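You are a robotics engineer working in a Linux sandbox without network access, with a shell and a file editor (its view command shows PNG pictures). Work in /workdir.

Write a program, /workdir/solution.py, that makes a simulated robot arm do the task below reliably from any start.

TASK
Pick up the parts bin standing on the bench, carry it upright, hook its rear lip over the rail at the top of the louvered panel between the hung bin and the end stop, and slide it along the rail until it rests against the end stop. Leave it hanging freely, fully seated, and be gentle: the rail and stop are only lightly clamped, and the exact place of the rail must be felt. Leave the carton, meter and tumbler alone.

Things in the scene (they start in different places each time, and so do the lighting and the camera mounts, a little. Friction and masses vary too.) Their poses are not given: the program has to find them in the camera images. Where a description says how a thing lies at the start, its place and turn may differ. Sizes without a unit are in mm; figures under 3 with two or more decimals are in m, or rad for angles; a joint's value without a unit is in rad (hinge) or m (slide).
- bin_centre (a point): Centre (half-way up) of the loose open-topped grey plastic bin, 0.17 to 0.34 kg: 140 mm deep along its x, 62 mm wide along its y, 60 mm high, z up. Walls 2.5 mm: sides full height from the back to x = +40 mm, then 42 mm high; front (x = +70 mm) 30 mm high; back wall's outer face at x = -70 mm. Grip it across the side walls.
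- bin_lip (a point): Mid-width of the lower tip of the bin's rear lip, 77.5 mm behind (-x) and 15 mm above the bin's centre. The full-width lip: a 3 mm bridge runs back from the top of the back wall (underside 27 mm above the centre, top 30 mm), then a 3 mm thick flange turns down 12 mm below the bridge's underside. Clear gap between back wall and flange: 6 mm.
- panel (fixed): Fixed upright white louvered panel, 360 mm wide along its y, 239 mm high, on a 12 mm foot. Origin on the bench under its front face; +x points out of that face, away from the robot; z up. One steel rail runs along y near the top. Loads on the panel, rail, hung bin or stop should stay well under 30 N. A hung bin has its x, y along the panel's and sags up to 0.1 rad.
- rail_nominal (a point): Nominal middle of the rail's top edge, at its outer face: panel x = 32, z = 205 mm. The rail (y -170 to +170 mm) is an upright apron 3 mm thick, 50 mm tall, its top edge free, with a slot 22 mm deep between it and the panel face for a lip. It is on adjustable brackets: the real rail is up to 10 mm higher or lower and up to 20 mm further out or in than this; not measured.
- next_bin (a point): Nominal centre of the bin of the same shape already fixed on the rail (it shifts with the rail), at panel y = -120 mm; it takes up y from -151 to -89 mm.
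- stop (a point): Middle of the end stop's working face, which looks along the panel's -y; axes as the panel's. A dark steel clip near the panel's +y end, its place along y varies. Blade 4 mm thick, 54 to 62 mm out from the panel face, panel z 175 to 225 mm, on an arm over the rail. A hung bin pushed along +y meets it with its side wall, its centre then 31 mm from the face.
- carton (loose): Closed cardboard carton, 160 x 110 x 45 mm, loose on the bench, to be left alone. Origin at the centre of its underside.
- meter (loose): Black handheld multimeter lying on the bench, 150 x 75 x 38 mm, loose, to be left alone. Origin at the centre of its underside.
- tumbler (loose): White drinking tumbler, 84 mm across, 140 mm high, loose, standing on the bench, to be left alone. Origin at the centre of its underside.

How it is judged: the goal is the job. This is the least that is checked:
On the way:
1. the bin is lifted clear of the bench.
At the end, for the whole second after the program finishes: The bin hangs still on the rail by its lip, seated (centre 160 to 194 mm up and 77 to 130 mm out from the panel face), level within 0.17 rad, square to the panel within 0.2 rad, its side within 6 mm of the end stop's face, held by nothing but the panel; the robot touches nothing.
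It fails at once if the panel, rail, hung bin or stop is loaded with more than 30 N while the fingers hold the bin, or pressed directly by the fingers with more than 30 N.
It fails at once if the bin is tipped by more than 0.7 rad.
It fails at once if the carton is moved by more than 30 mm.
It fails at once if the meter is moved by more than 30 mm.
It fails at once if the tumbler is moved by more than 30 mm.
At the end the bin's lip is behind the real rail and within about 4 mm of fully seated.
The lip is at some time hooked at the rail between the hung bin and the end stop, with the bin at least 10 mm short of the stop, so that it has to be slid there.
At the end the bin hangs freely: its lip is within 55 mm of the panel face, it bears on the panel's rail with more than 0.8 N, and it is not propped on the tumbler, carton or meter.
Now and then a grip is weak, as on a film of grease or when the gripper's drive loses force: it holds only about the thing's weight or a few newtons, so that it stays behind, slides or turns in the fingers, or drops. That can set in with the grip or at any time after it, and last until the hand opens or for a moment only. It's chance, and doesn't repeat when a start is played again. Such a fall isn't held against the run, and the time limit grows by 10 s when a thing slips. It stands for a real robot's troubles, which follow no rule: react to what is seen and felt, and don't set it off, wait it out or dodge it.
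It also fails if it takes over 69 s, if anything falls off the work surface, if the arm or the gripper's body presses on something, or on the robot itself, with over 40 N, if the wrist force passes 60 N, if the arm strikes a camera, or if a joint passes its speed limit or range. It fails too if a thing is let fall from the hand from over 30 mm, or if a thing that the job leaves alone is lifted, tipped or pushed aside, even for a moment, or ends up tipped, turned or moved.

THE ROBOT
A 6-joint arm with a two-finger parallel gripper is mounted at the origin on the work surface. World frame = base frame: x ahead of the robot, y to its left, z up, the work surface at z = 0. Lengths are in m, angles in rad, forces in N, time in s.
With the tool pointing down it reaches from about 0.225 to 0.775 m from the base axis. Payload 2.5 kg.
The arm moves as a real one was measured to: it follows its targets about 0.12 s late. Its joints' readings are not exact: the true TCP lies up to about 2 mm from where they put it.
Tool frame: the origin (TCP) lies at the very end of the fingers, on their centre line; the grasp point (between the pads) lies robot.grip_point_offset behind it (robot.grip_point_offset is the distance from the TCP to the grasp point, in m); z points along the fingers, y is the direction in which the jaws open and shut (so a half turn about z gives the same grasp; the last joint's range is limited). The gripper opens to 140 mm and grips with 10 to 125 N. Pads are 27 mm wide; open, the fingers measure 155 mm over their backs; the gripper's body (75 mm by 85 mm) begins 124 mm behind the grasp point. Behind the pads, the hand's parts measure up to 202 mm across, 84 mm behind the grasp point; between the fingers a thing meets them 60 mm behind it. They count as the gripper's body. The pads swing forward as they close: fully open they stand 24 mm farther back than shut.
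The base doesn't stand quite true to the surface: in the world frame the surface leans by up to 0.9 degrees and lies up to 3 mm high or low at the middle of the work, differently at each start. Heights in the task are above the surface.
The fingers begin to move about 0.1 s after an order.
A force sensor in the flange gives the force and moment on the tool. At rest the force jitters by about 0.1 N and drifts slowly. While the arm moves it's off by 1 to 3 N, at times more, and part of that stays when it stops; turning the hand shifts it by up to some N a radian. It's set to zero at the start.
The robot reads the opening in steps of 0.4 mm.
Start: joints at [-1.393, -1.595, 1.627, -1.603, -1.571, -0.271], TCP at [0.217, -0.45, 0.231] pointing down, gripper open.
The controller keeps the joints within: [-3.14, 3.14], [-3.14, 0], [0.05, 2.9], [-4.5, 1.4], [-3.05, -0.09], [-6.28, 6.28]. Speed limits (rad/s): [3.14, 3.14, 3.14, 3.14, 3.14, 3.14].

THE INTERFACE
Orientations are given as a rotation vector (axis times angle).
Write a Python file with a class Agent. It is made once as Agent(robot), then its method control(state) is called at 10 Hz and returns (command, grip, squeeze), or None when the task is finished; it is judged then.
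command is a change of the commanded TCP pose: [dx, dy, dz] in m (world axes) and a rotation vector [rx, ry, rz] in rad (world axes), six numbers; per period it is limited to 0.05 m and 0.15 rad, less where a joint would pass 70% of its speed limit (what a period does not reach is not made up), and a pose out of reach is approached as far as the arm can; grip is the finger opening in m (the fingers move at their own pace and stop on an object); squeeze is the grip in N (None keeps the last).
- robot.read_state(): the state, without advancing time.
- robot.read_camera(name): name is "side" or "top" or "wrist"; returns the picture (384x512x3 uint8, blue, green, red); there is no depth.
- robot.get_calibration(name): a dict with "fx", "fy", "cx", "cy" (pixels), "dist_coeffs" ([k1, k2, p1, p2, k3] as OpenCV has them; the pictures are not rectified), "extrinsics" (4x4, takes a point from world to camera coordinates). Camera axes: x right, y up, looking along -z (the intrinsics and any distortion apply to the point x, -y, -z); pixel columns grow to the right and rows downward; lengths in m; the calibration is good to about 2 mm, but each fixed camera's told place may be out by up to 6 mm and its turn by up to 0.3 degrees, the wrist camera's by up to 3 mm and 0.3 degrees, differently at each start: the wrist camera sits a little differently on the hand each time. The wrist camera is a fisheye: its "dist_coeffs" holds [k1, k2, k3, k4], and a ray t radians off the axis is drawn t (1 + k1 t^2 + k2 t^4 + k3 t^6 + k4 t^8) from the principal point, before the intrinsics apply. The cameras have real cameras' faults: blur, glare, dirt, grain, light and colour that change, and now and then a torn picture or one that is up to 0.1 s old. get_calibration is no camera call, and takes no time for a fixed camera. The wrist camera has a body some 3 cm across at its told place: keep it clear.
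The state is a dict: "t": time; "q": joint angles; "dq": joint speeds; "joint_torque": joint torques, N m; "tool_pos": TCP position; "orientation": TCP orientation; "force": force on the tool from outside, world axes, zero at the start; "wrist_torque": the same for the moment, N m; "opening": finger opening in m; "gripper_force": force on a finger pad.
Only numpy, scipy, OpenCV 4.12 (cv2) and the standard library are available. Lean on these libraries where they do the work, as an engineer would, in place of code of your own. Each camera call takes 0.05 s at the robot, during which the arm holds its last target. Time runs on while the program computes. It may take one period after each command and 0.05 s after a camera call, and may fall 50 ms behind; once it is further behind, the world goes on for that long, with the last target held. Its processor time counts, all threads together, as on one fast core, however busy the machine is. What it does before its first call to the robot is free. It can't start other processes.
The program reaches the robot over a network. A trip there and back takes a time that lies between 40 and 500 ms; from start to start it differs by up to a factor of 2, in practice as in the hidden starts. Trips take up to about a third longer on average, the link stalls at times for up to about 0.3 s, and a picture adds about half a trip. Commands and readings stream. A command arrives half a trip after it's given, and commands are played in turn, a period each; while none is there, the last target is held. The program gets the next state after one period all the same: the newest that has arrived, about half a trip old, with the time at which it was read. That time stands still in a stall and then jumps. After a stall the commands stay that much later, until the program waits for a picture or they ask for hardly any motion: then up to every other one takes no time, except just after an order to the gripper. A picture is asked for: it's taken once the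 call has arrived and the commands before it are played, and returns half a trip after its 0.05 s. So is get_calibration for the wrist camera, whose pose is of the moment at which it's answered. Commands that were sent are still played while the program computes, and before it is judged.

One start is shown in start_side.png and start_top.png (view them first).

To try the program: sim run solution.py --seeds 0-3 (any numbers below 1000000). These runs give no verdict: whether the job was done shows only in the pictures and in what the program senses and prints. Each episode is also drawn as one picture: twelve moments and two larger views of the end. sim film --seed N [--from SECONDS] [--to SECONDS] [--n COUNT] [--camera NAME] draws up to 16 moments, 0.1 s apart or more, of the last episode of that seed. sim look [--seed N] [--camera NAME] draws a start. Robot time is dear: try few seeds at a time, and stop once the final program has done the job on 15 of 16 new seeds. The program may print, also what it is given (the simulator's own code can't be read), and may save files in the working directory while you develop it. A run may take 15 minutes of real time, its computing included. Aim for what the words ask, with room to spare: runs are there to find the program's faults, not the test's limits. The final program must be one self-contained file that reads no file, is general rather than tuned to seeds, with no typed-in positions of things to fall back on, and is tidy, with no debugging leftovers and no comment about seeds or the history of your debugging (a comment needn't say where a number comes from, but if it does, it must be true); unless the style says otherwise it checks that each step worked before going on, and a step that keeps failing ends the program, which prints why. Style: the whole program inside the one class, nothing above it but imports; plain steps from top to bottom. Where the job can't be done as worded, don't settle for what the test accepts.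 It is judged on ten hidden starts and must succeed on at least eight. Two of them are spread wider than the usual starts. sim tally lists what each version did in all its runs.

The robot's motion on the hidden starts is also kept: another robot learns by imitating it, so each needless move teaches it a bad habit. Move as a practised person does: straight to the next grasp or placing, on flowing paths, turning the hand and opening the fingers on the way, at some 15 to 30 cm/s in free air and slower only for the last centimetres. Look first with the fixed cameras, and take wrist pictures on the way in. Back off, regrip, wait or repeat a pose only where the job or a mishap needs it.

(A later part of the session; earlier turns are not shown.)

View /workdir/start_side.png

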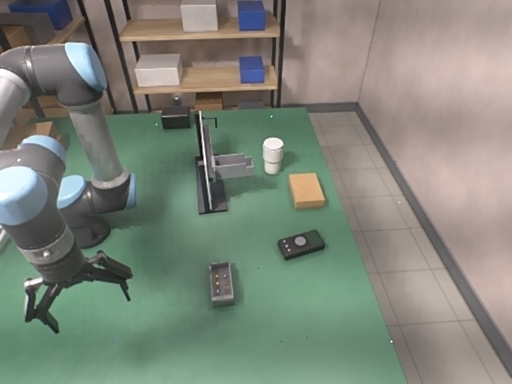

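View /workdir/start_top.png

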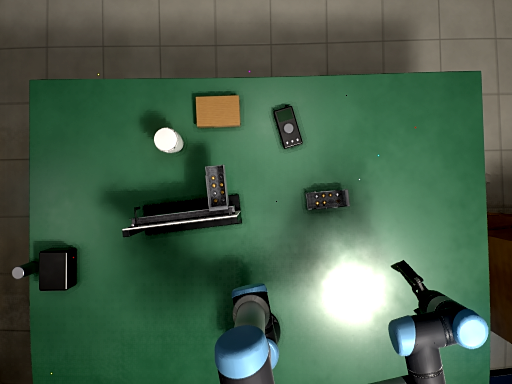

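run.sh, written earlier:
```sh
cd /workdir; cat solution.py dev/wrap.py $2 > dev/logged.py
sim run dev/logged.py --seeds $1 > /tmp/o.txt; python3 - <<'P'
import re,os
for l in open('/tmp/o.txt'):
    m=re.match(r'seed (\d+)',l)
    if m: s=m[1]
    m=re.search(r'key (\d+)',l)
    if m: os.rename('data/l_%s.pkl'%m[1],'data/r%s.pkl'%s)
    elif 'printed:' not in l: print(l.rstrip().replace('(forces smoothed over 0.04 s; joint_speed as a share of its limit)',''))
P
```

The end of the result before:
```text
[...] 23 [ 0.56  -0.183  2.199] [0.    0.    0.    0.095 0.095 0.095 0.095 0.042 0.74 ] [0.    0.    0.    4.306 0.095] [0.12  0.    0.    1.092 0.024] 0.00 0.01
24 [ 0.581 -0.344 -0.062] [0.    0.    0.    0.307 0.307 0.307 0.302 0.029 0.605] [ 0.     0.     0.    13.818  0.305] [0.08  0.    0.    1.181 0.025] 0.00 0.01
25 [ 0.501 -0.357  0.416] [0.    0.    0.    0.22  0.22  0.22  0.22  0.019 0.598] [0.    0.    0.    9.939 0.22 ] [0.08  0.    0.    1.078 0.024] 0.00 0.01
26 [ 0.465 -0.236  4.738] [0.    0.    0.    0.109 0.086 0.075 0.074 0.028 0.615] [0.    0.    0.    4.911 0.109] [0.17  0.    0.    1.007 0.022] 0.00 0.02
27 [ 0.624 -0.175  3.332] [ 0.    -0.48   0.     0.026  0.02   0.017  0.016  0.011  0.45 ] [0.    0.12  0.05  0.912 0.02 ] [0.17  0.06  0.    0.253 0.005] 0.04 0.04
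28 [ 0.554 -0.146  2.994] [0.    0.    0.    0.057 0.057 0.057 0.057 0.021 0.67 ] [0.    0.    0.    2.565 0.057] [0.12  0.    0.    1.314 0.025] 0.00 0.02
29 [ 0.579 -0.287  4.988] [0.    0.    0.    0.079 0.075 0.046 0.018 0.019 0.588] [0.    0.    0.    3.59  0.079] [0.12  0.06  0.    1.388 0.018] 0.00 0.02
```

```bash
cd /workdir; time bash dev/run.sh 0-2; cat > dev/log.py <<'E'
import sys,pickle,numpy as np
from scipy.spatial.transform import Rotation as R
np.set_printoptions(precision=1,suppress=True,linewidth=200,floatmode='fixed',sign=' ')
def load(s):
    f=open('/workdir/data/r%s.pkl'%s,'rb'); o=[]
    try:
        while 1: o.append(pickle.load(f))
    except EOFError: return o
if __name__=='__main__':
    L=load(sys.argv[1]); P=L[-1]['panel']; Q=R.from_euler('z',-P[3])
    for d in L:
        s=d['st']
        if not float(sys.argv[2])<=s['t']<=float(sys.argv[3]): continue
        if d['k']=='pic': print('%.2f'%s['t'],'PIC',d['n']); continue
        print('%.2f'%s['t'],d['ph'][:18],Q.apply(d['target'][:3]-P[:3])*1000,Q.apply(s['tool_pos']-P[:3])*1000,Q.apply(s['force']),Q.apply(s['wrist_torque'])*10,'%.1f %.0f'%(s['opening']*1000,s['gripper_force']))
E
python3 dev/log.py 0 0 40
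```

```text
seed 0: ran (20.21 s, 0.78 s of it while the program computed)
  peaks : {'wrist_N': 16.57, 'joint_speed': 0.55}
    bin [0.96, 0.74] [ 1.9  2.4  0.1 22. ]
    held 1.55 [-0.7  0.6  0.9  0.4  1.9  0. ]
    panel 0.67 [ 1.5 -4.2  1.5 17.9 -4.4 -5.9 -0.2  9.2  0. ] [ 17.    9.6 130. ] 0.6505438
    the rail's face 0.007 0.007483493354269946 0.00962 5.240259688257273
    the rail's top 0.021 0.021857077613678305 0.02361999999999999 6.334445878482044
    the stop 0.03 0.02940824680263665 0.03191999999999999 5.129205681668177
    held 1.2 [ 0.2 -0.   0.1 -0.7  1.   0. ]
seed 1: ran (21.56 s, 0.86 s of it while the program computed)
  peaks : {'wrist_N': 19.16, 'joint_speed': 0.32}
    bin [0.93, 0.59] [ 5.3  2.3  1.  -0.9]
    held 1.48 [-0.2 -2.4 -1.2 -1.8  0.9  0. ]
    panel 0.58 [ 4.9 -5.6 -3.4 11.9  0.7 -4.4  0.2  2.2  0. ] [ -2.7   0.3 144.5] 0.5943369
    the rail's face 0.007 0.007137500294671281 0.00962 6.738501821351507
    the rail's top 0.021 0.021506671146625966 0.02361999999999999 5.734359761875226
    the stop 0.03 0.028999657652213594 0.03191999999999999 5.716171871304267
    held 1.21 [ 0.2 -2.1 -6.1 -1.   0.1  0. ]
seed 2: ran (21.65 s, 0.87 s of it while the program computed)
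  peaks : {'wrist_N': 17.84, 'joint_speed': 0.29}
    bin [1.26, 0.9] [ 4.5 -5.2 -2.9 -8.5]
    held 1.32 [ 0.9  0.5 -0.6  0.7 -8.7  0. ]
    panel 0.56 [-0.1 -1.1 -1.7  5.  -3.4  3.9 -2.8  3.6  0. ] [  9.2   2.6 105.5] 0.5175159
    the rail's face 0.007 0.0063692531725270665 0.00892 3.5604258679927776
    the rail's top 0.021 0.020720843015820212 0.022919999999999992 5.7402909112179055
    the stop 0.03 0.030418220579588727 0.03331999999999999 5.088011500627296
    held 1.11 [  0.9  -2.3  -7.7   3.3 -15.8   0. ]
seed 0 drawn, picture: /workdir/pics/film_34_0.png
seed 1 drawn, picture: /workdir/pics/film_34_1.png
seed 2 drawn, picture: /workdir/pics/film_34_2.png
3 run
0.33 PIC side
0.55 PIC top
0.00 approach/follow [ -83.0 -555.8  229.7] [ -83.0 -555.8  229.7] [ 0.0  0.0  0.0] [ 0.0 -0.0  0.0] 139.9 0
1.38 approach/follow [ -82.3 -555.1  229.7] [ -83.0 -555.8  229.7] [-0.0 -0.1 -0.0] [ 0.0 -0.0  0.0] 139.9 0
1.48 approach/follow [ -79.1 -552.2  229.7] [ -83.0 -555.8  229.7] [-0.1 -0.1  0.1] [-0.0 -0.0 -0.0] 139.9 0
1.57 approach/follow [ -71.8 -545.6  229.7] [ -83.0 -555.7  229.7] [-0.0 -0.1 -0.1] [-0.2  0.1  0.1] 139.9 0
1.67 approach/follow [ -60.0 -534.9  229.7] [ -82.7 -555.4  229.7] [ 0.4  0.4 -0.4] [ 0.2 -0.0  0.0] 139.9 0
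1.78 approach/follow [ -44.7 -521.1  229.7] [ -81.2 -554.1  229.7] [-1.3 -0.1 -0.5] [-0.3  0.6  0.1] 139.1 0
1.86 approach/follow [ -27.7 -505.8  229.7] [ -78.3 -551.5  229.7] [-0.0 -1.1 -0.4] [-0.8  0.5  0.1] 138.0 0
1.97 approach/follow [ -10.7 -490.4  229.7] [ -70.2 -544.3  229.7] [ 0.4 -0.7 -0.6] [-0.5  0.6  0.1] 135.0 0
2.06 approach/follow [   5.9 -475.4  229.7] [ -59.6 -534.8  229.7] [ 0.1 -0.8 -0.3] [-0.9  0.4  0.0] 132.8 0
2.19 approach/follow [  22.1 -460.7  229.7] [ -39.5 -516.8  229.7] [ 0.5 -0.6 -0.4] [-0.4 -0.3  0.0] 125.0 0
2.29 approach/follow [  38.0 -446.3  229.7] [ -22.8 -501.8  229.7] [ 2.1  0.2 -0.0] [-0.1 -0.5  0.0] 119.7 0
2.38 approach/follow [  53.6 -432.2  229.7] [  -8.8 -489.1  229.7] [ 1.2 -1.2 -0.4] [-0.2 -0.6 -0.0] 116.0 0
2.48 approach/follow [  69.0 -418.3  229.7] [   9.1 -472.9  229.7] [ 2.6 -1.6 -1.1] [-0.4 -1.0 -0.0] 110.0 0
2.58 approach/follow [  84.2 -404.6  229.7] [  23.9 -459.5  229.7] [ 3.0 -2.0  0.1] [-0.6 -1.2 -0.1] 105.6 0
2.68 approach/follow [  99.3 -390.9  229.6] [  41.1 -444.0  229.8] [ 3.7 -2.3 -1.3] [-0.8 -1.3 -0.0] 99.6 0
2.77 approach/follow [ 115.0 -376.7  228.3] [  54.1 -432.2  229.8] [ 4.8 -0.7 -1.5] [-0.8 -1.4  0.1] 96.6 0
2.89 approach/follow [ 131.8 -361.5  225.3] [  73.3 -414.8  229.8] [ 4.8 -4.2  0.3] [-0.9 -1.6  0.1] 89.1 0
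2.99 approach/follow [ 150.0 -345.1  220.0] [  88.4 -401.1  229.7] [ 4.8 -5.1 -0.2] [-1.3 -1.6  0.2] 86.2 0
3.08 approach/follow [ 169.4 -327.5  211.8] [ 102.6 -388.4  229.2] [ 5.2 -3.2  0.5] [-1.5 -1.5  0.2] 86.2 0
3.19 approach/follow [ 188.4 -310.4  200.8] [ 120.0 -372.7  227.3] [ 5.0 -6.1  0.4] [-1.9 -1.5  0.3] 86.2 0
3.29 approach/follow [ 206.4 -294.1  187.4] [ 137.3 -357.2  223.6] [ 5.1 -6.3 -0.3] [-2.1 -1.4  0.4] 86.2 0
3.38 approach/follow [ 223.4 -278.7  171.7] [ 154.2 -342.0  218.1] [ 4.8 -6.7 -0.4] [-2.2 -1.6  0.4] 86.2 0
3.49 approach/follow [ 238.7 -264.9  154.6] [ 174.9 -323.4  208.5] [ 4.5 -6.2 -0.5] [-2.2 -1.5  0.4] 86.2 0
3.57 approach/follow [ 251.2 -253.6  138.4] [ 188.9 -310.7  200.1] [ 4.9 -8.8  0.2] [-2.5 -1.6  0.5] 86.2 0
3.69 approach/follow [ 259.9 -245.7  125.6] [ 211.2 -290.5  182.9] [ 4.5 -8.5  0.2] [-2.4 -1.7  0.5] 86.2 0
3.78 approach/follow [ 265.0 -241.2  117.7] [ 226.3 -276.7  168.3] [ 4.7 -8.4  0.9] [-2.4 -1.8  0.5] 86.2 0
3.88 approach/follow [ 267.1 -239.2  114.3] [ 240.7 -263.5  151.7] [ 5.6 -8.1 -0.3] [-2.4 -2.2  0.7] 86.2 0
3.98 approach/follow [ 267.6 -238.8  113.5] [ 252.1 -252.9  136.6] [ 3.8 -7.9  0.4] [-2.2 -2.0  0.6] 86.2 0
4.08 approach/follow [ 267.6 -238.8  113.5] [ 260.0 -245.6  125.0] [ 5.0 -8.8 -0.5] [-2.3 -2.1  0.7] 86.2 0
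4.19 approach/wrist_vie [ 267.6 -238.8  113.5] [ 264.8 -241.1  117.5] [ 4.5 -8.5 -0.6] [-2.2 -1.9  0.6] 86.2 0
4.29 approach/wrist_vie [ 267.6 -238.8  113.5] [ 266.8 -239.4  114.5] [ 4.3 -8.3 -0.6] [-2.5 -1.8  0.6] 86.2 0
4.65 PIC wrist
4.39 grasp/follow [ 267.6 -238.8  113.5] [ 267.4 -238.9  113.7] [ 3.8 -8.6 -0.8] [-2.8 -1.4  0.6] 86.2 0
4.75 grasp/follow [ 267.6 -238.8  113.0] [ 267.6 -238.8  113.5] [ 4.0 -8.8 -0.3] [-2.8 -1.3  0.6] 86.2 0
4.85 grasp/follow [ 267.7 -238.6  110.7] [ 267.6 -238.8  113.5] [ 4.0 -8.8 -0.6] [-2.8 -1.3  0.6] 86.2 0
4.96 grasp/follow [ 268.0 -238.3  105.3] [ 267.6 -238.8  113.5] [ 3.8 -8.6 -0.5] [-2.8 -1.3  0.6] 86.2 0
5.05 grasp/follow [ 268.5 -237.7   96.4] [ 267.6 -238.8  113.1] [ 3.8 -8.8 -0.1] [-2.9 -1.3  0.7] 86.2 0
5.15 grasp/follow [ 269.0 -237.1   84.5] [ 267.8 -238.7  111.6] [ 3.3 -9.0 -0.1] [-3.0 -1.2  0.6] 86.2 0
5.26 grasp/follow [ 269.4 -236.6   70.7] [ 268.0 -238.4  107.4] [ 4.4 -9.0  0.9] [-3.0 -1.4  0.6] 86.2 0
5.36 grasp/follow [ 269.6 -236.4   56.4] [ 268.4 -238.0  100.4] [ 4.0 -8.2  1.0] [-2.8 -1.3  0.6] 86.2 0
5.45 grasp/follow [ 269.6 -236.4   42.7] [ 268.9 -237.5   91.6] [ 3.9 -8.4  0.9] [-2.8 -1.4  0.7] 86.2 0
5.56 grasp/follow [ 269.6 -236.4   30.7] [ 269.4 -236.9   78.2] [ 4.2 -8.1  1.0] [-2.7 -1.4  0.6] 86.2 0
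5.62 grasp/follow [ 269.6 -236.4   21.8] [ 269.6 -236.7   70.2] [ 3.6 -8.1  0.4] [-2.8 -1.4  0.6] 86.2 0
5.76 grasp/follow [ 269.6 -236.4   16.4] [ 269.6 -236.5   50.5] [ 4.2 -8.4 -0.5] [-2.4 -1.3  0.6] 86.2 0
5.85 grasp/follow [ 269.6 -236.4   14.1] [ 269.6 -236.5   39.4] [ 4.6 -8.2 -0.4] [-2.6 -1.5  0.6] 86.2 0
5.95 grasp/follow [ 269.6 -236.4   13.6] [ 269.5 -236.4   28.7] [ 5.2 -8.2 -0.1] [-2.7 -1.6  0.7] 86.2 0
6.06 grasp/follow [ 269.6 -236.4   13.6] [ 269.5 -236.4   20.3] [ 4.5 -7.9 -0.5] [-2.6 -1.5  0.7] 86.2 0
6.15 grasp/hold [ 269.6 -236.4   13.6] [ 269.5 -236.4   16.3] [ 4.4 -8.0 -0.2] [-2.7 -1.5  0.7] 86.2 0
6.26 grasp/hold [ 269.6 -236.4   13.6] [ 269.5 -236.4   14.2] [ 4.3 -8.5 -0.3] [-2.7 -1.6  0.7] 86.2 0
6.34 grasp/hold [ 269.6 -236.4   13.6] [ 269.5 -236.4   13.7] [ 4.5 -8.1 -0.3] [-2.6 -1.5  0.7] 86.2 0
6.46 grasp/hold [ 269.6 -236.4   13.6] [ 269.6 -236.4   13.6] [ 4.5 -8.2 -0.3] [-2.7 -1.6  0.6] 76.1 0
6.56 carry/follow [ 269.6 -236.4   13.6] [ 269.8 -236.6   13.9] [ 4.1 -9.1 -2.7] [-3.4 -2.3  0.7] 61.2 43
6.63 carry/follow [ 269.5 -236.4   14.6] [ 269.7 -236.5   13.8] [ 4.1 -8.5  2.1] [-2.7 -0.7  0.6] 61.2 43
6.75 carry/follow [ 269.5 -236.4   19.1] [ 269.7 -236.5   13.8] [ 4.4 -8.4  2.3] [-2.6 -0.7  0.6] 61.2 43
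6.86 carry/follow [ 269.3 -236.4   29.6] [ 269.7 -236.5   13.8] [ 4.3 -8.7  1.2] [-3.0 -1.8  0.6] 61.2 43
6.96 carry/follow [ 268.7 -236.4   47.1] [ 269.4 -236.4   14.0] [ 4.0 -8.3 -3.4] [-2.7 -1.7  0.6] 61.2 43
7.06 carry/follow [ 267.3 -236.3   70.5] [ 269.2 -236.3   16.4] [ 4.0 -8.3 -3.7] [-2.7 -1.9  0.6] 61.2 43
7.16 carry/follow [ 265.1 -236.2   97.3] [ 269.0 -236.3   23.3] [ 4.6 -7.5 -3.2] [-2.7 -2.2  0.6] 61.2 43
7.26 carry/follow [ 262.3 -236.1  125.1] [ 268.7 -236.3   36.4] [ 4.1 -7.7 -4.7] [-2.6 -2.2  0.7] 61.2 43
7.36 carry/follow [ 259.1 -235.9  152.9] [ 267.9 -236.3   55.9] [ 4.6 -8.0 -3.6] [-2.6 -2.1  0.6] 61.2 43
7.46 carry/follow [ 255.5 -235.4  180.6] [ 266.4 -236.3   80.2] [ 3.9 -7.1 -3.4] [-2.6 -2.1  0.7] 61.2 43
7.55 carry/follow [ 250.4 -230.0  207.5] [ 264.4 -236.2  104.8] [ 4.8 -7.6 -3.5] [-2.5 -1.9  0.6] 61.2 43
7.66 carry/follow [ 243.6 -217.1  231.2] [ 261.4 -236.1  134.7] [ 4.0 -8.6 -3.4] [-2.6 -2.0  0.6] 61.2 43
7.75 carry/follow [ 235.5 -197.2  248.9] [ 258.4 -235.8  160.2] [ 3.8 -8.7 -2.8] [-3.3 -2.2  0.7] 61.2 43
7.86 carry/follow [ 226.9 -173.0  259.9] [ 253.8 -232.8  189.8] [ 5.4 -9.2 -1.8] [-4.7 -2.4  0.7] 61.2 43
7.96 carry/follow [ 218.5 -147.1  265.7] [ 248.1 -224.4  215.2] [ 4.1 -9.7 -2.4] [-5.1 -2.1  0.7] 61.2 43
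8.05 carry/follow [ 210.4 -120.4  267.7] [ 241.5 -210.4  234.8] [ 4.1 -8.8 -3.0] [-4.3 -2.0  0.7] 61.2 43
8.16 carry/follow [202.4 -93.6 267.3] [ 232.7 -187.8  251.6] [ 3.8 -9.5 -2.3] [-3.7 -1.9  0.7] 61.2 43
8.24 carry/follow [194.4 -66.9 264.7] [ 225.7 -167.5  259.7] [ 4.4 -8.7 -2.0] [-3.2 -1.8  0.6] 61.2 43
8.36 carry/follow [186.3 -40.7 259.5] [ 216.1 -137.4  265.6] [ 4.1 -9.2 -2.3] [-1.1 -1.3  0.6] 61.2 43
8.44 carry/follow [178.1 -15.2 251.5] [ 209.7 -116.6  266.9] [ 3.7 -9.4 -2.6] [-3.1 -2.0  0.7] 61.2 43
8.55 carry/follow [ 170.1    9.1  240.2] [201.2 -88.3 266.1] [ 4.4 -8.9 -2.9] [-2.7 -1.8  0.7] 61.2 43
8.66 carry/follow [ 162.6   30.9  226.4] [192.5 -59.6 262.6] [  4.6 -10.2  -3.6] [-2.7 -1.7  0.7] 61.2 43
8.75 carry/follow [ 156.3   48.3  211.9] [185.1 -35.8 257.2] [ 5.3 -7.8 -2.4] [-2.5 -1.9  0.7] 61.2 43
8.84 carry/follow [ 151.9   60.1  199.8] [177.7 -12.7 249.3] [ 3.8 -8.3 -2.9] [-2.5 -1.9  0.6] 61.2 43
8.96 carry/follow [ 149.4   66.7  192.1] [ 168.5   14.8  235.8] [ 4.1 -9.2 -2.6] [-1.9 -1.6  0.6] 61.2 43
9.04 carry/follow [ 148.3   69.4  188.7] [ 162.5   31.9  224.4] [ 3.8 -8.4 -2.1] [-1.9 -1.7  0.7] 61.2 43
9.15 carry/follow [ 148.0   70.0  187.9] [ 155.9   49.5  209.7] [ 4.6 -7.4 -2.6] [-1.4 -1.6  0.7] 61.2 43
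9.26 carry/follow [ 148.0   70.0  187.9] [ 151.4   60.9  198.1] [ 4.1 -7.8 -2.8] [-1.4 -1.3  0.6] 61.2 43
9.34 sight_rail/wrist_v [ 148.0   70.0  187.9] [ 149.4   66.0  192.4] [ 4.8 -7.5 -3.4] [-1.8 -1.7  0.7] 61.2 43
9.45 sight_rail/wrist_v [ 148.0   70.0  187.9] [ 148.2   69.0  188.9] [ 3.9 -8.3 -3.1] [-2.3 -1.5  0.6] 61.2 43
9.83 PIC wrist
9.56 hook/follow [ 148.0   70.0  187.9] [ 147.9   69.8  187.8] [ 4.5 -8.4 -3.1] [-2.7 -1.7  0.7] 61.2 43
9.98 hook/follow [ 146.2   70.0  188.3] [ 147.9   70.0  187.6] [ 4.3 -8.9 -2.9] [-2.8 -1.8  0.7] 61.2 43
10.08 hook/follow [ 140.7   69.9  189.5] [ 147.9   70.0  187.6] [ 4.3 -8.8 -2.9] [-2.9 -1.8  0.6] 61.2 43
10.18 hook/follow [ 133.3   69.7  191.2] [ 147.8   70.0  187.6] [ 4.6 -8.9 -3.1] [-2.9 -2.3  0.7] 61.2 43
10.26 hook/follow [ 127.8   69.6  192.5] [ 147.0   70.0  187.8] [ 4.5 -9.0 -3.2] [-2.9 -2.8  0.7] 61.2 43
10.38 hook/follow [ 126.0   69.5  192.9] [ 142.2   69.8  188.8] [ 4.6 -8.3 -3.3] [-2.6 -2.6  0.7] 61.2 43
10.47 hook/follow [ 126.0   69.5  192.9] [ 137.0   69.7  190.0] [ 4.9 -7.4 -3.1] [-2.4 -1.7  0.7] 61.2 43
10.58 hook/feel [ 124.8   69.5  192.9] [ 130.2   69.6  191.7] [ 4.0 -8.3 -2.4] [-2.4 -0.7  0.6] 61.2 43
10.68 hook/feel [ 124.0   69.5  192.9] [ 127.2   69.6  192.5] [ 4.3 -8.5 -2.3] [-2.5 -1.0  0.7] 61.2 43
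10.78 hook/feel [ 123.3   69.5  192.9] [ 126.1   69.5  192.7] [ 4.3 -8.3 -2.5] [-2.5 -1.6  0.6] 61.2 43
10.87 hook/feel [ 122.6   69.5  192.9] [ 125.3   69.5  192.6] [ 4.3 -8.3 -2.5] [-2.4 -1.6  0.6] 61.2 43
10.97 hook/feel [ 121.9   69.5  192.9] [ 124.4   69.5  192.6] [ 4.6 -8.3 -2.9] [-2.4 -1.7  0.6] 61.2 43
11.08 hook/feel [ 121.2   69.5  192.9] [ 123.6   69.5  192.6] [ 4.5 -8.5 -3.4] [-2.4 -1.6  0.7] 61.2 43
11.18 hook/feel [ 120.5   69.5  192.8] [ 123.0   69.5  192.6] [ 4.0 -8.5 -3.4] [-2.5 -1.6  0.6] 61.2 43
11.28 hook/feel [ 119.8   69.5  192.8] [ 122.2   69.5  192.6] [ 4.1 -8.6 -3.4] [-2.5 -1.5  0.6] 61.2 43
11.37 hook/feel [ 119.1   69.5  192.8] [ 121.6   69.5  192.6] [ 3.8 -8.6 -3.2] [-2.4 -1.5  0.6] 61.2 43
11.47 hook/feel [ 118.4   69.5  192.8] [ 120.9   69.5  192.6] [ 4.1 -8.4 -3.6] [-2.4 -1.6  0.6] 61.2 43
11.58 hook/feel [ 117.7   69.5  192.8] [ 120.1   69.5  192.6] [ 4.4 -8.1 -3.3] [-2.3 -1.7  0.6] 61.2 43
11.68 hook/feel [ 117.0   69.5  192.8] [ 119.4   69.5  192.6] [ 4.5 -8.2 -2.7] [-2.4 -1.7  0.6] 61.2 43
11.78 hook/feel [ 116.3   69.5  192.8] [ 118.7   69.5  192.6] [ 5.0 -8.3 -3.0] [-2.4 -1.8  0.6] 61.2 43
11.88 hook/follow [ 116.3   69.5  192.8] [ 118.5   69.5  192.7] [ 9.7 -8.0 -4.4] [ -1.4 -18.8  -0.9] 61.2 43
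11.98 hook/follow [ 120.1   69.5  192.8] [ 118.3   69.4  192.9] [15.0 -7.4 -4.9] [ -0.4 -35.2  -2.1] 61.2 43
12.08 hook/follow [ 120.1   69.5  192.8] [ 118.1   69.4  193.1] [19.1 -7.3 -5.5] [  0.4 -49.5  -3.1] 61.2 42
12.18 hook/feel [ 120.1   69.5  189.8] [ 118.2   69.4  193.2] [18.6 -7.2 -5.6] [  0.1 -48.7  -2.9] 61.2 42
12.28 hook/feel [ 120.1   69.5  186.8] [ 118.8   69.4  192.8] [ 4.2 -8.1 -3.1] [-2.4 -1.3  0.6] 61.2 43
12.36 hook/feel [ 120.1   69.5  183.8] [ 119.4   69.5  192.6] [ 4.4 -7.8 -2.9] [-2.4 -1.7  0.6] 61.2 43
12.48 hook/feel [ 120.1   69.5  180.8] [ 120.0   69.5  190.9] [ 4.6 -7.8 -2.2] [-2.3 -1.8  0.7] 61.2 43
12.57 hook/feel [ 120.1   69.4  178.8] [ 120.0   69.5  188.4] [ 4.4 -7.6 -2.4] [-2.3 -1.6  0.6] 61.2 43
12.68 hook/feel [ 120.1   69.4  177.6] [ 120.0   69.5  185.5] [ 4.2 -8.3 -2.9] [-2.4 -1.6  0.6] 61.2 43
12.78 hook/feel [ 120.1   69.4  176.9] [ 120.0   69.5  182.3] [ 4.3 -7.8 -2.5] [-2.3 -1.8  0.7] 61.2 43
12.88 hook/feel [ 120.2   69.4  176.2] [ 120.0   69.4  180.0] [ 4.2 -8.3 -2.5] [-2.5 -1.7  0.7] 61.2 43
12.96 hook/feel [ 120.2   69.4  175.5] [ 120.0   69.4  178.5] [ 4.7 -8.6 -2.3] [-2.5 -1.6  0.7] 61.2 43
13.08 hook/feel [ 120.2   69.4  174.8] [ 120.0   69.4  177.1] [ 4.8 -8.1 -2.1] [-2.5 -1.7  0.7] 61.2 43
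13.17 hook/feel [ 120.2   69.4  174.1] [ 120.0   69.4  176.5] [ 4.2 -8.1 -2.2] [-2.5 -1.6  0.6] 61.2 43
13.24 hook/feel [ 120.2   69.4  173.4] [ 120.0   69.4  176.0] [ 4.3 -8.4 -2.6] [-2.5 -1.6  0.7] 61.2 43
13.38 hook/feel [ 120.2   69.4  172.7] [ 120.0   69.4  175.1] [ 4.1 -8.4 -2.6] [-2.6 -1.5  0.6] 61.2 43
13.48 hook/feel [ 120.2   69.4  172.0] [ 120.0   69.4  174.3] [ 3.4 -8.1 -2.5] [-2.6 -1.4  0.6] 61.2 43
13.57 hook/feel [ 120.2   69.4  171.3] [ 120.0   69.4  173.8] [ 3.5 -8.2 -2.6] [-2.5 -1.4  0.6] 61.2 43
13.68 hook/feel [ 120.2   69.4  170.6] [ 120.0   69.4  172.9] [ 4.2 -8.3 -2.6] [-2.6 -1.5  0.6] 61.2 43
13.77 hook/feel [ 120.2   69.4  169.9] [ 120.0   69.4  172.4] [ 4.3 -8.3 -2.6] [-2.5 -1.6  0.6] 61.2 43
13.88 hook/feel [ 120.2   69.4  169.2] [ 120.0   69.4  171.6] [ 4.0 -8.0 -2.4] [-2.4 -1.5  0.6] 61.2 43
13.98 hook/follow [ 120.2   69.4  169.2] [ 120.0   69.4  171.0] [ 2.7 -8.7  3.8] [-2.8  6.2  1.3] 61.2 43
14.08 hook/follow [ 120.2   69.4  172.8] [ 120.2   69.4  170.7] [ 2.0 -8.8  8.6] [-2.5 11.7  1.6] 61.2 43
14.18 hook/follow [ 120.2   69.4  172.8] [ 120.2   69.5  170.3] [ 1.9 -9.2 10.1] [-3.0 14.3  1.9] 61.2 43
14.27 slide/feel [ 120.2   72.4  172.8] [ 120.2   69.5  170.0] [ 1.6 -9.4 11.0] [-2.5 14.4  1.6] 61.2 44
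14.37 slide/feel [ 120.2   75.4  172.8] [ 120.1   69.5  170.8] [ 3.9 -8.2 -2.9] [-2.6 -1.5  0.6] 61.2 43
14.48 slide/feel [ 120.2   78.4  172.7] [ 120.1   69.5  172.2] [ 4.2 -8.7 -2.5] [-3.1 -1.5  0.6] 61.2 43
14.57 slide/feel [ 120.2   81.4  172.7] [ 120.1   70.5  172.5] [ 4.2 -9.1 -2.7] [-3.0 -1.5  0.6] 61.2 43
14.68 slide/feel [ 120.2   84.4  172.7] [ 120.0   73.3  172.5] [ 4.4 -8.2 -3.4] [-2.4 -1.6  0.6] 61.2 43
14.77 slide/feel [ 120.2   87.4  172.7] [ 120.0   76.0  172.5] [ 4.4 -8.1 -2.6] [-2.4 -1.6  0.6] 61.2 43
14.87 slide/feel [ 120.2   90.4  172.7] [ 120.0   79.0  172.5] [ 4.1 -8.8 -3.2] [-2.6 -1.6  0.6] 61.2 43
14.98 slide/feel [ 120.2   92.4  172.7] [ 120.0   82.5  172.4] [ 3.7 -8.4 -3.2] [-2.5 -1.5  0.6] 61.2 43
15.08 slide/feel [ 120.2   93.6  172.6] [ 120.0   85.5  172.4] [ 3.7 -8.3 -2.6] [-2.6 -1.5  0.6] 61.2 43
15.18 slide/feel [ 120.2   94.3  172.6] [ 120.0   88.4  172.4] [ 4.0 -8.2 -2.7] [-2.4 -1.6  0.6] 61.2 43
15.27 slide/feel [ 120.2   95.0  172.6] [ 120.0   90.6  172.4] [ 4.3 -8.6 -2.8] [-2.4 -1.6  0.6] 61.2 43
15.38 slide/feel [ 120.2   95.7  172.6] [ 120.0   92.6  172.4] [ 4.4 -8.8 -3.1] [-2.5 -1.5  0.6] 61.2 43
15.47 slide/feel [ 120.2   96.4  172.6] [ 120.0   93.7  172.4] [ 4.0 -8.8 -3.2] [-2.5 -1.4  0.6] 61.2 43
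15.57 slide/feel [ 120.2   97.1  172.6] [ 120.0   94.4  172.4] [ 4.4 -8.9 -3.1] [-2.7 -1.6  0.6] 61.2 43
15.68 slide/feel [ 120.2   97.8  172.6] [ 120.0   95.2  172.4] [ 5.0 -8.5 -3.0] [-2.5 -1.8  0.7] 61.2 43
15.78 slide/feel [ 120.2   98.5  172.6] [ 120.0   95.9  172.4] [ 4.5 -8.2 -3.3] [-2.4 -1.7  0.6] 61.2 43
15.87 slide/feel [ 120.2   99.2  172.6] [ 120.0   96.5  172.4] [ 4.1 -8.1 -3.0] [-2.5 -1.5  0.6] 61.2 43
15.97 slide/feel [ 120.2   99.9  172.6] [ 120.0   97.3  172.4] [ 4.0 -7.8 -3.0] [-2.4 -1.5  0.6] 61.2 43
16.08 slide/feel [ 120.2  100.6  172.6] [ 120.0   98.0  172.4] [ 4.4 -8.3 -3.0] [-2.4 -1.6  0.6] 61.2 43
16.18 slide/feel [ 120.2  101.3  172.6] [ 120.0   98.6  172.3] [ 4.1 -9.9 -2.6] [-7.4 -1.4  1.7] 61.2 43
16.26 slide/follow [ 120.2  101.3  172.6] [ 120.1   98.8  172.4] [  3.6 -13.8  -1.5] [-18.7   0.9   4.1] 61.2 43
16.38 slide/follow [ 120.2   98.2  171.6] [ 120.1   99.0  172.3] [  2.6 -19.4  -0.4] [-34.1   3.6   7.5] 61.2 42
16.48 slide/follow [ 120.2   98.2  171.6] [ 120.1   99.2  172.4] [  2.2 -23.3   0.7] [-47.1   6.2  10.5] 61.2 42
16.58 release/wrist_view [ 120.2   98.2  171.6] [ 120.1   99.2  172.3] [  2.3 -25.0   0.6] [-52.1   6.4  11.6] 61.2 42
16.68 release/wrist_view [ 120.2   98.2  171.6] [ 120.2   98.7  172.0] [  3.1 -15.2  -1.6] [-23.0   1.0   5.0] 61.2 43
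17.06 PIC wrist
16.78 release/hold [ 120.2   98.2  171.6] [ 120.1   98.4  171.5] [ 4.0 -8.3 -3.2] [-2.4 -1.5  0.6] 61.2 43
17.16 release/hold [ 120.2   98.2  171.6] [ 120.0   98.2  171.4] [ 4.3 -8.4 -2.9] [-2.5 -1.7  0.6] 61.2 43
17.26 release/hold [ 120.2   98.2  171.6] [ 120.0   98.2  171.4] [ 4.4 -8.3 -2.9] [-2.5 -1.6  0.6] 61.2 43
17.36 release/hold [ 120.2   98.2  171.6] [ 120.2   98.2  171.5] [ 4.1 -8.8 -0.1] [-2.7 -1.3  0.6] 77.2 0
17.43 release/hold [ 120.2   98.2  171.6] [ 120.2   98.2  171.6] [ 4.4 -8.8 -0.4] [-2.7 -1.3  0.6] 85.8 0
17.56 release/hold [ 120.2   98.2  171.6] [ 120.2   98.2  171.6] [ 4.2 -8.9 -0.4] [-2.7 -1.3  0.6] 86.2 0
17.65 release/follow [ 120.2   98.2  171.6] [ 120.2   98.2  171.6] [ 4.3 -8.9 -0.6] [-2.7 -1.3  0.6] 86.2 0
17.76 release/follow [ 120.1   98.3  178.3] [ 120.2   98.2  171.6] [ 4.2 -8.8 -0.3] [-2.8 -1.4  0.6] 86.2 0
17.85 release/follow [ 120.0   98.4  198.3] [ 120.2   98.2  171.6] [ 4.2 -8.7 -0.7] [-2.7 -1.3  0.7] 86.2 0
17.95 release/follow [ 119.8   98.5  225.0] [ 120.2   98.2  171.7] [ 4.2 -8.6 -0.7] [-2.7 -1.4  0.6] 86.2 0
18.05 release/follow [ 119.7   98.6  245.0] [ 120.0   98.2  174.4] [ 4.4 -8.2 -1.0] [-2.5 -1.3  0.7] 86.2 0
18.16 release/follow [ 119.7   98.7  251.6] [ 119.9   98.3  187.2] [ 3.9 -8.5 -2.6] [-2.4 -1.2  0.6] 86.2 0
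18.25 release/follow [ 119.7   98.7  251.6] [ 120.1   98.5  206.8] [ 3.6 -9.2 -1.4] [-2.5 -1.4  0.7] 86.2 0
18.36 release/wrist_view [ 119.7   98.7  251.6] [ 120.3   98.7  231.4] [ 4.2 -8.4  2.4] [-2.7 -1.2  0.6] 86.2 0
18.38 release/wrist_view [ 119.7   98.7  251.6] [ 120.3   98.7  234.5] [ 4.7 -7.4  2.6] [-2.5 -1.3  0.7] 86.2 0
18.85 PIC wrist
18.54  [ 119.7   98.7  251.6] [ 120.0   98.7  250.2] [ 4.2 -8.1  0.9] [-2.5 -1.3  0.6] 86.2 0

real	0m20.605s
user	0m0.053s
sys	0m0.004s
```

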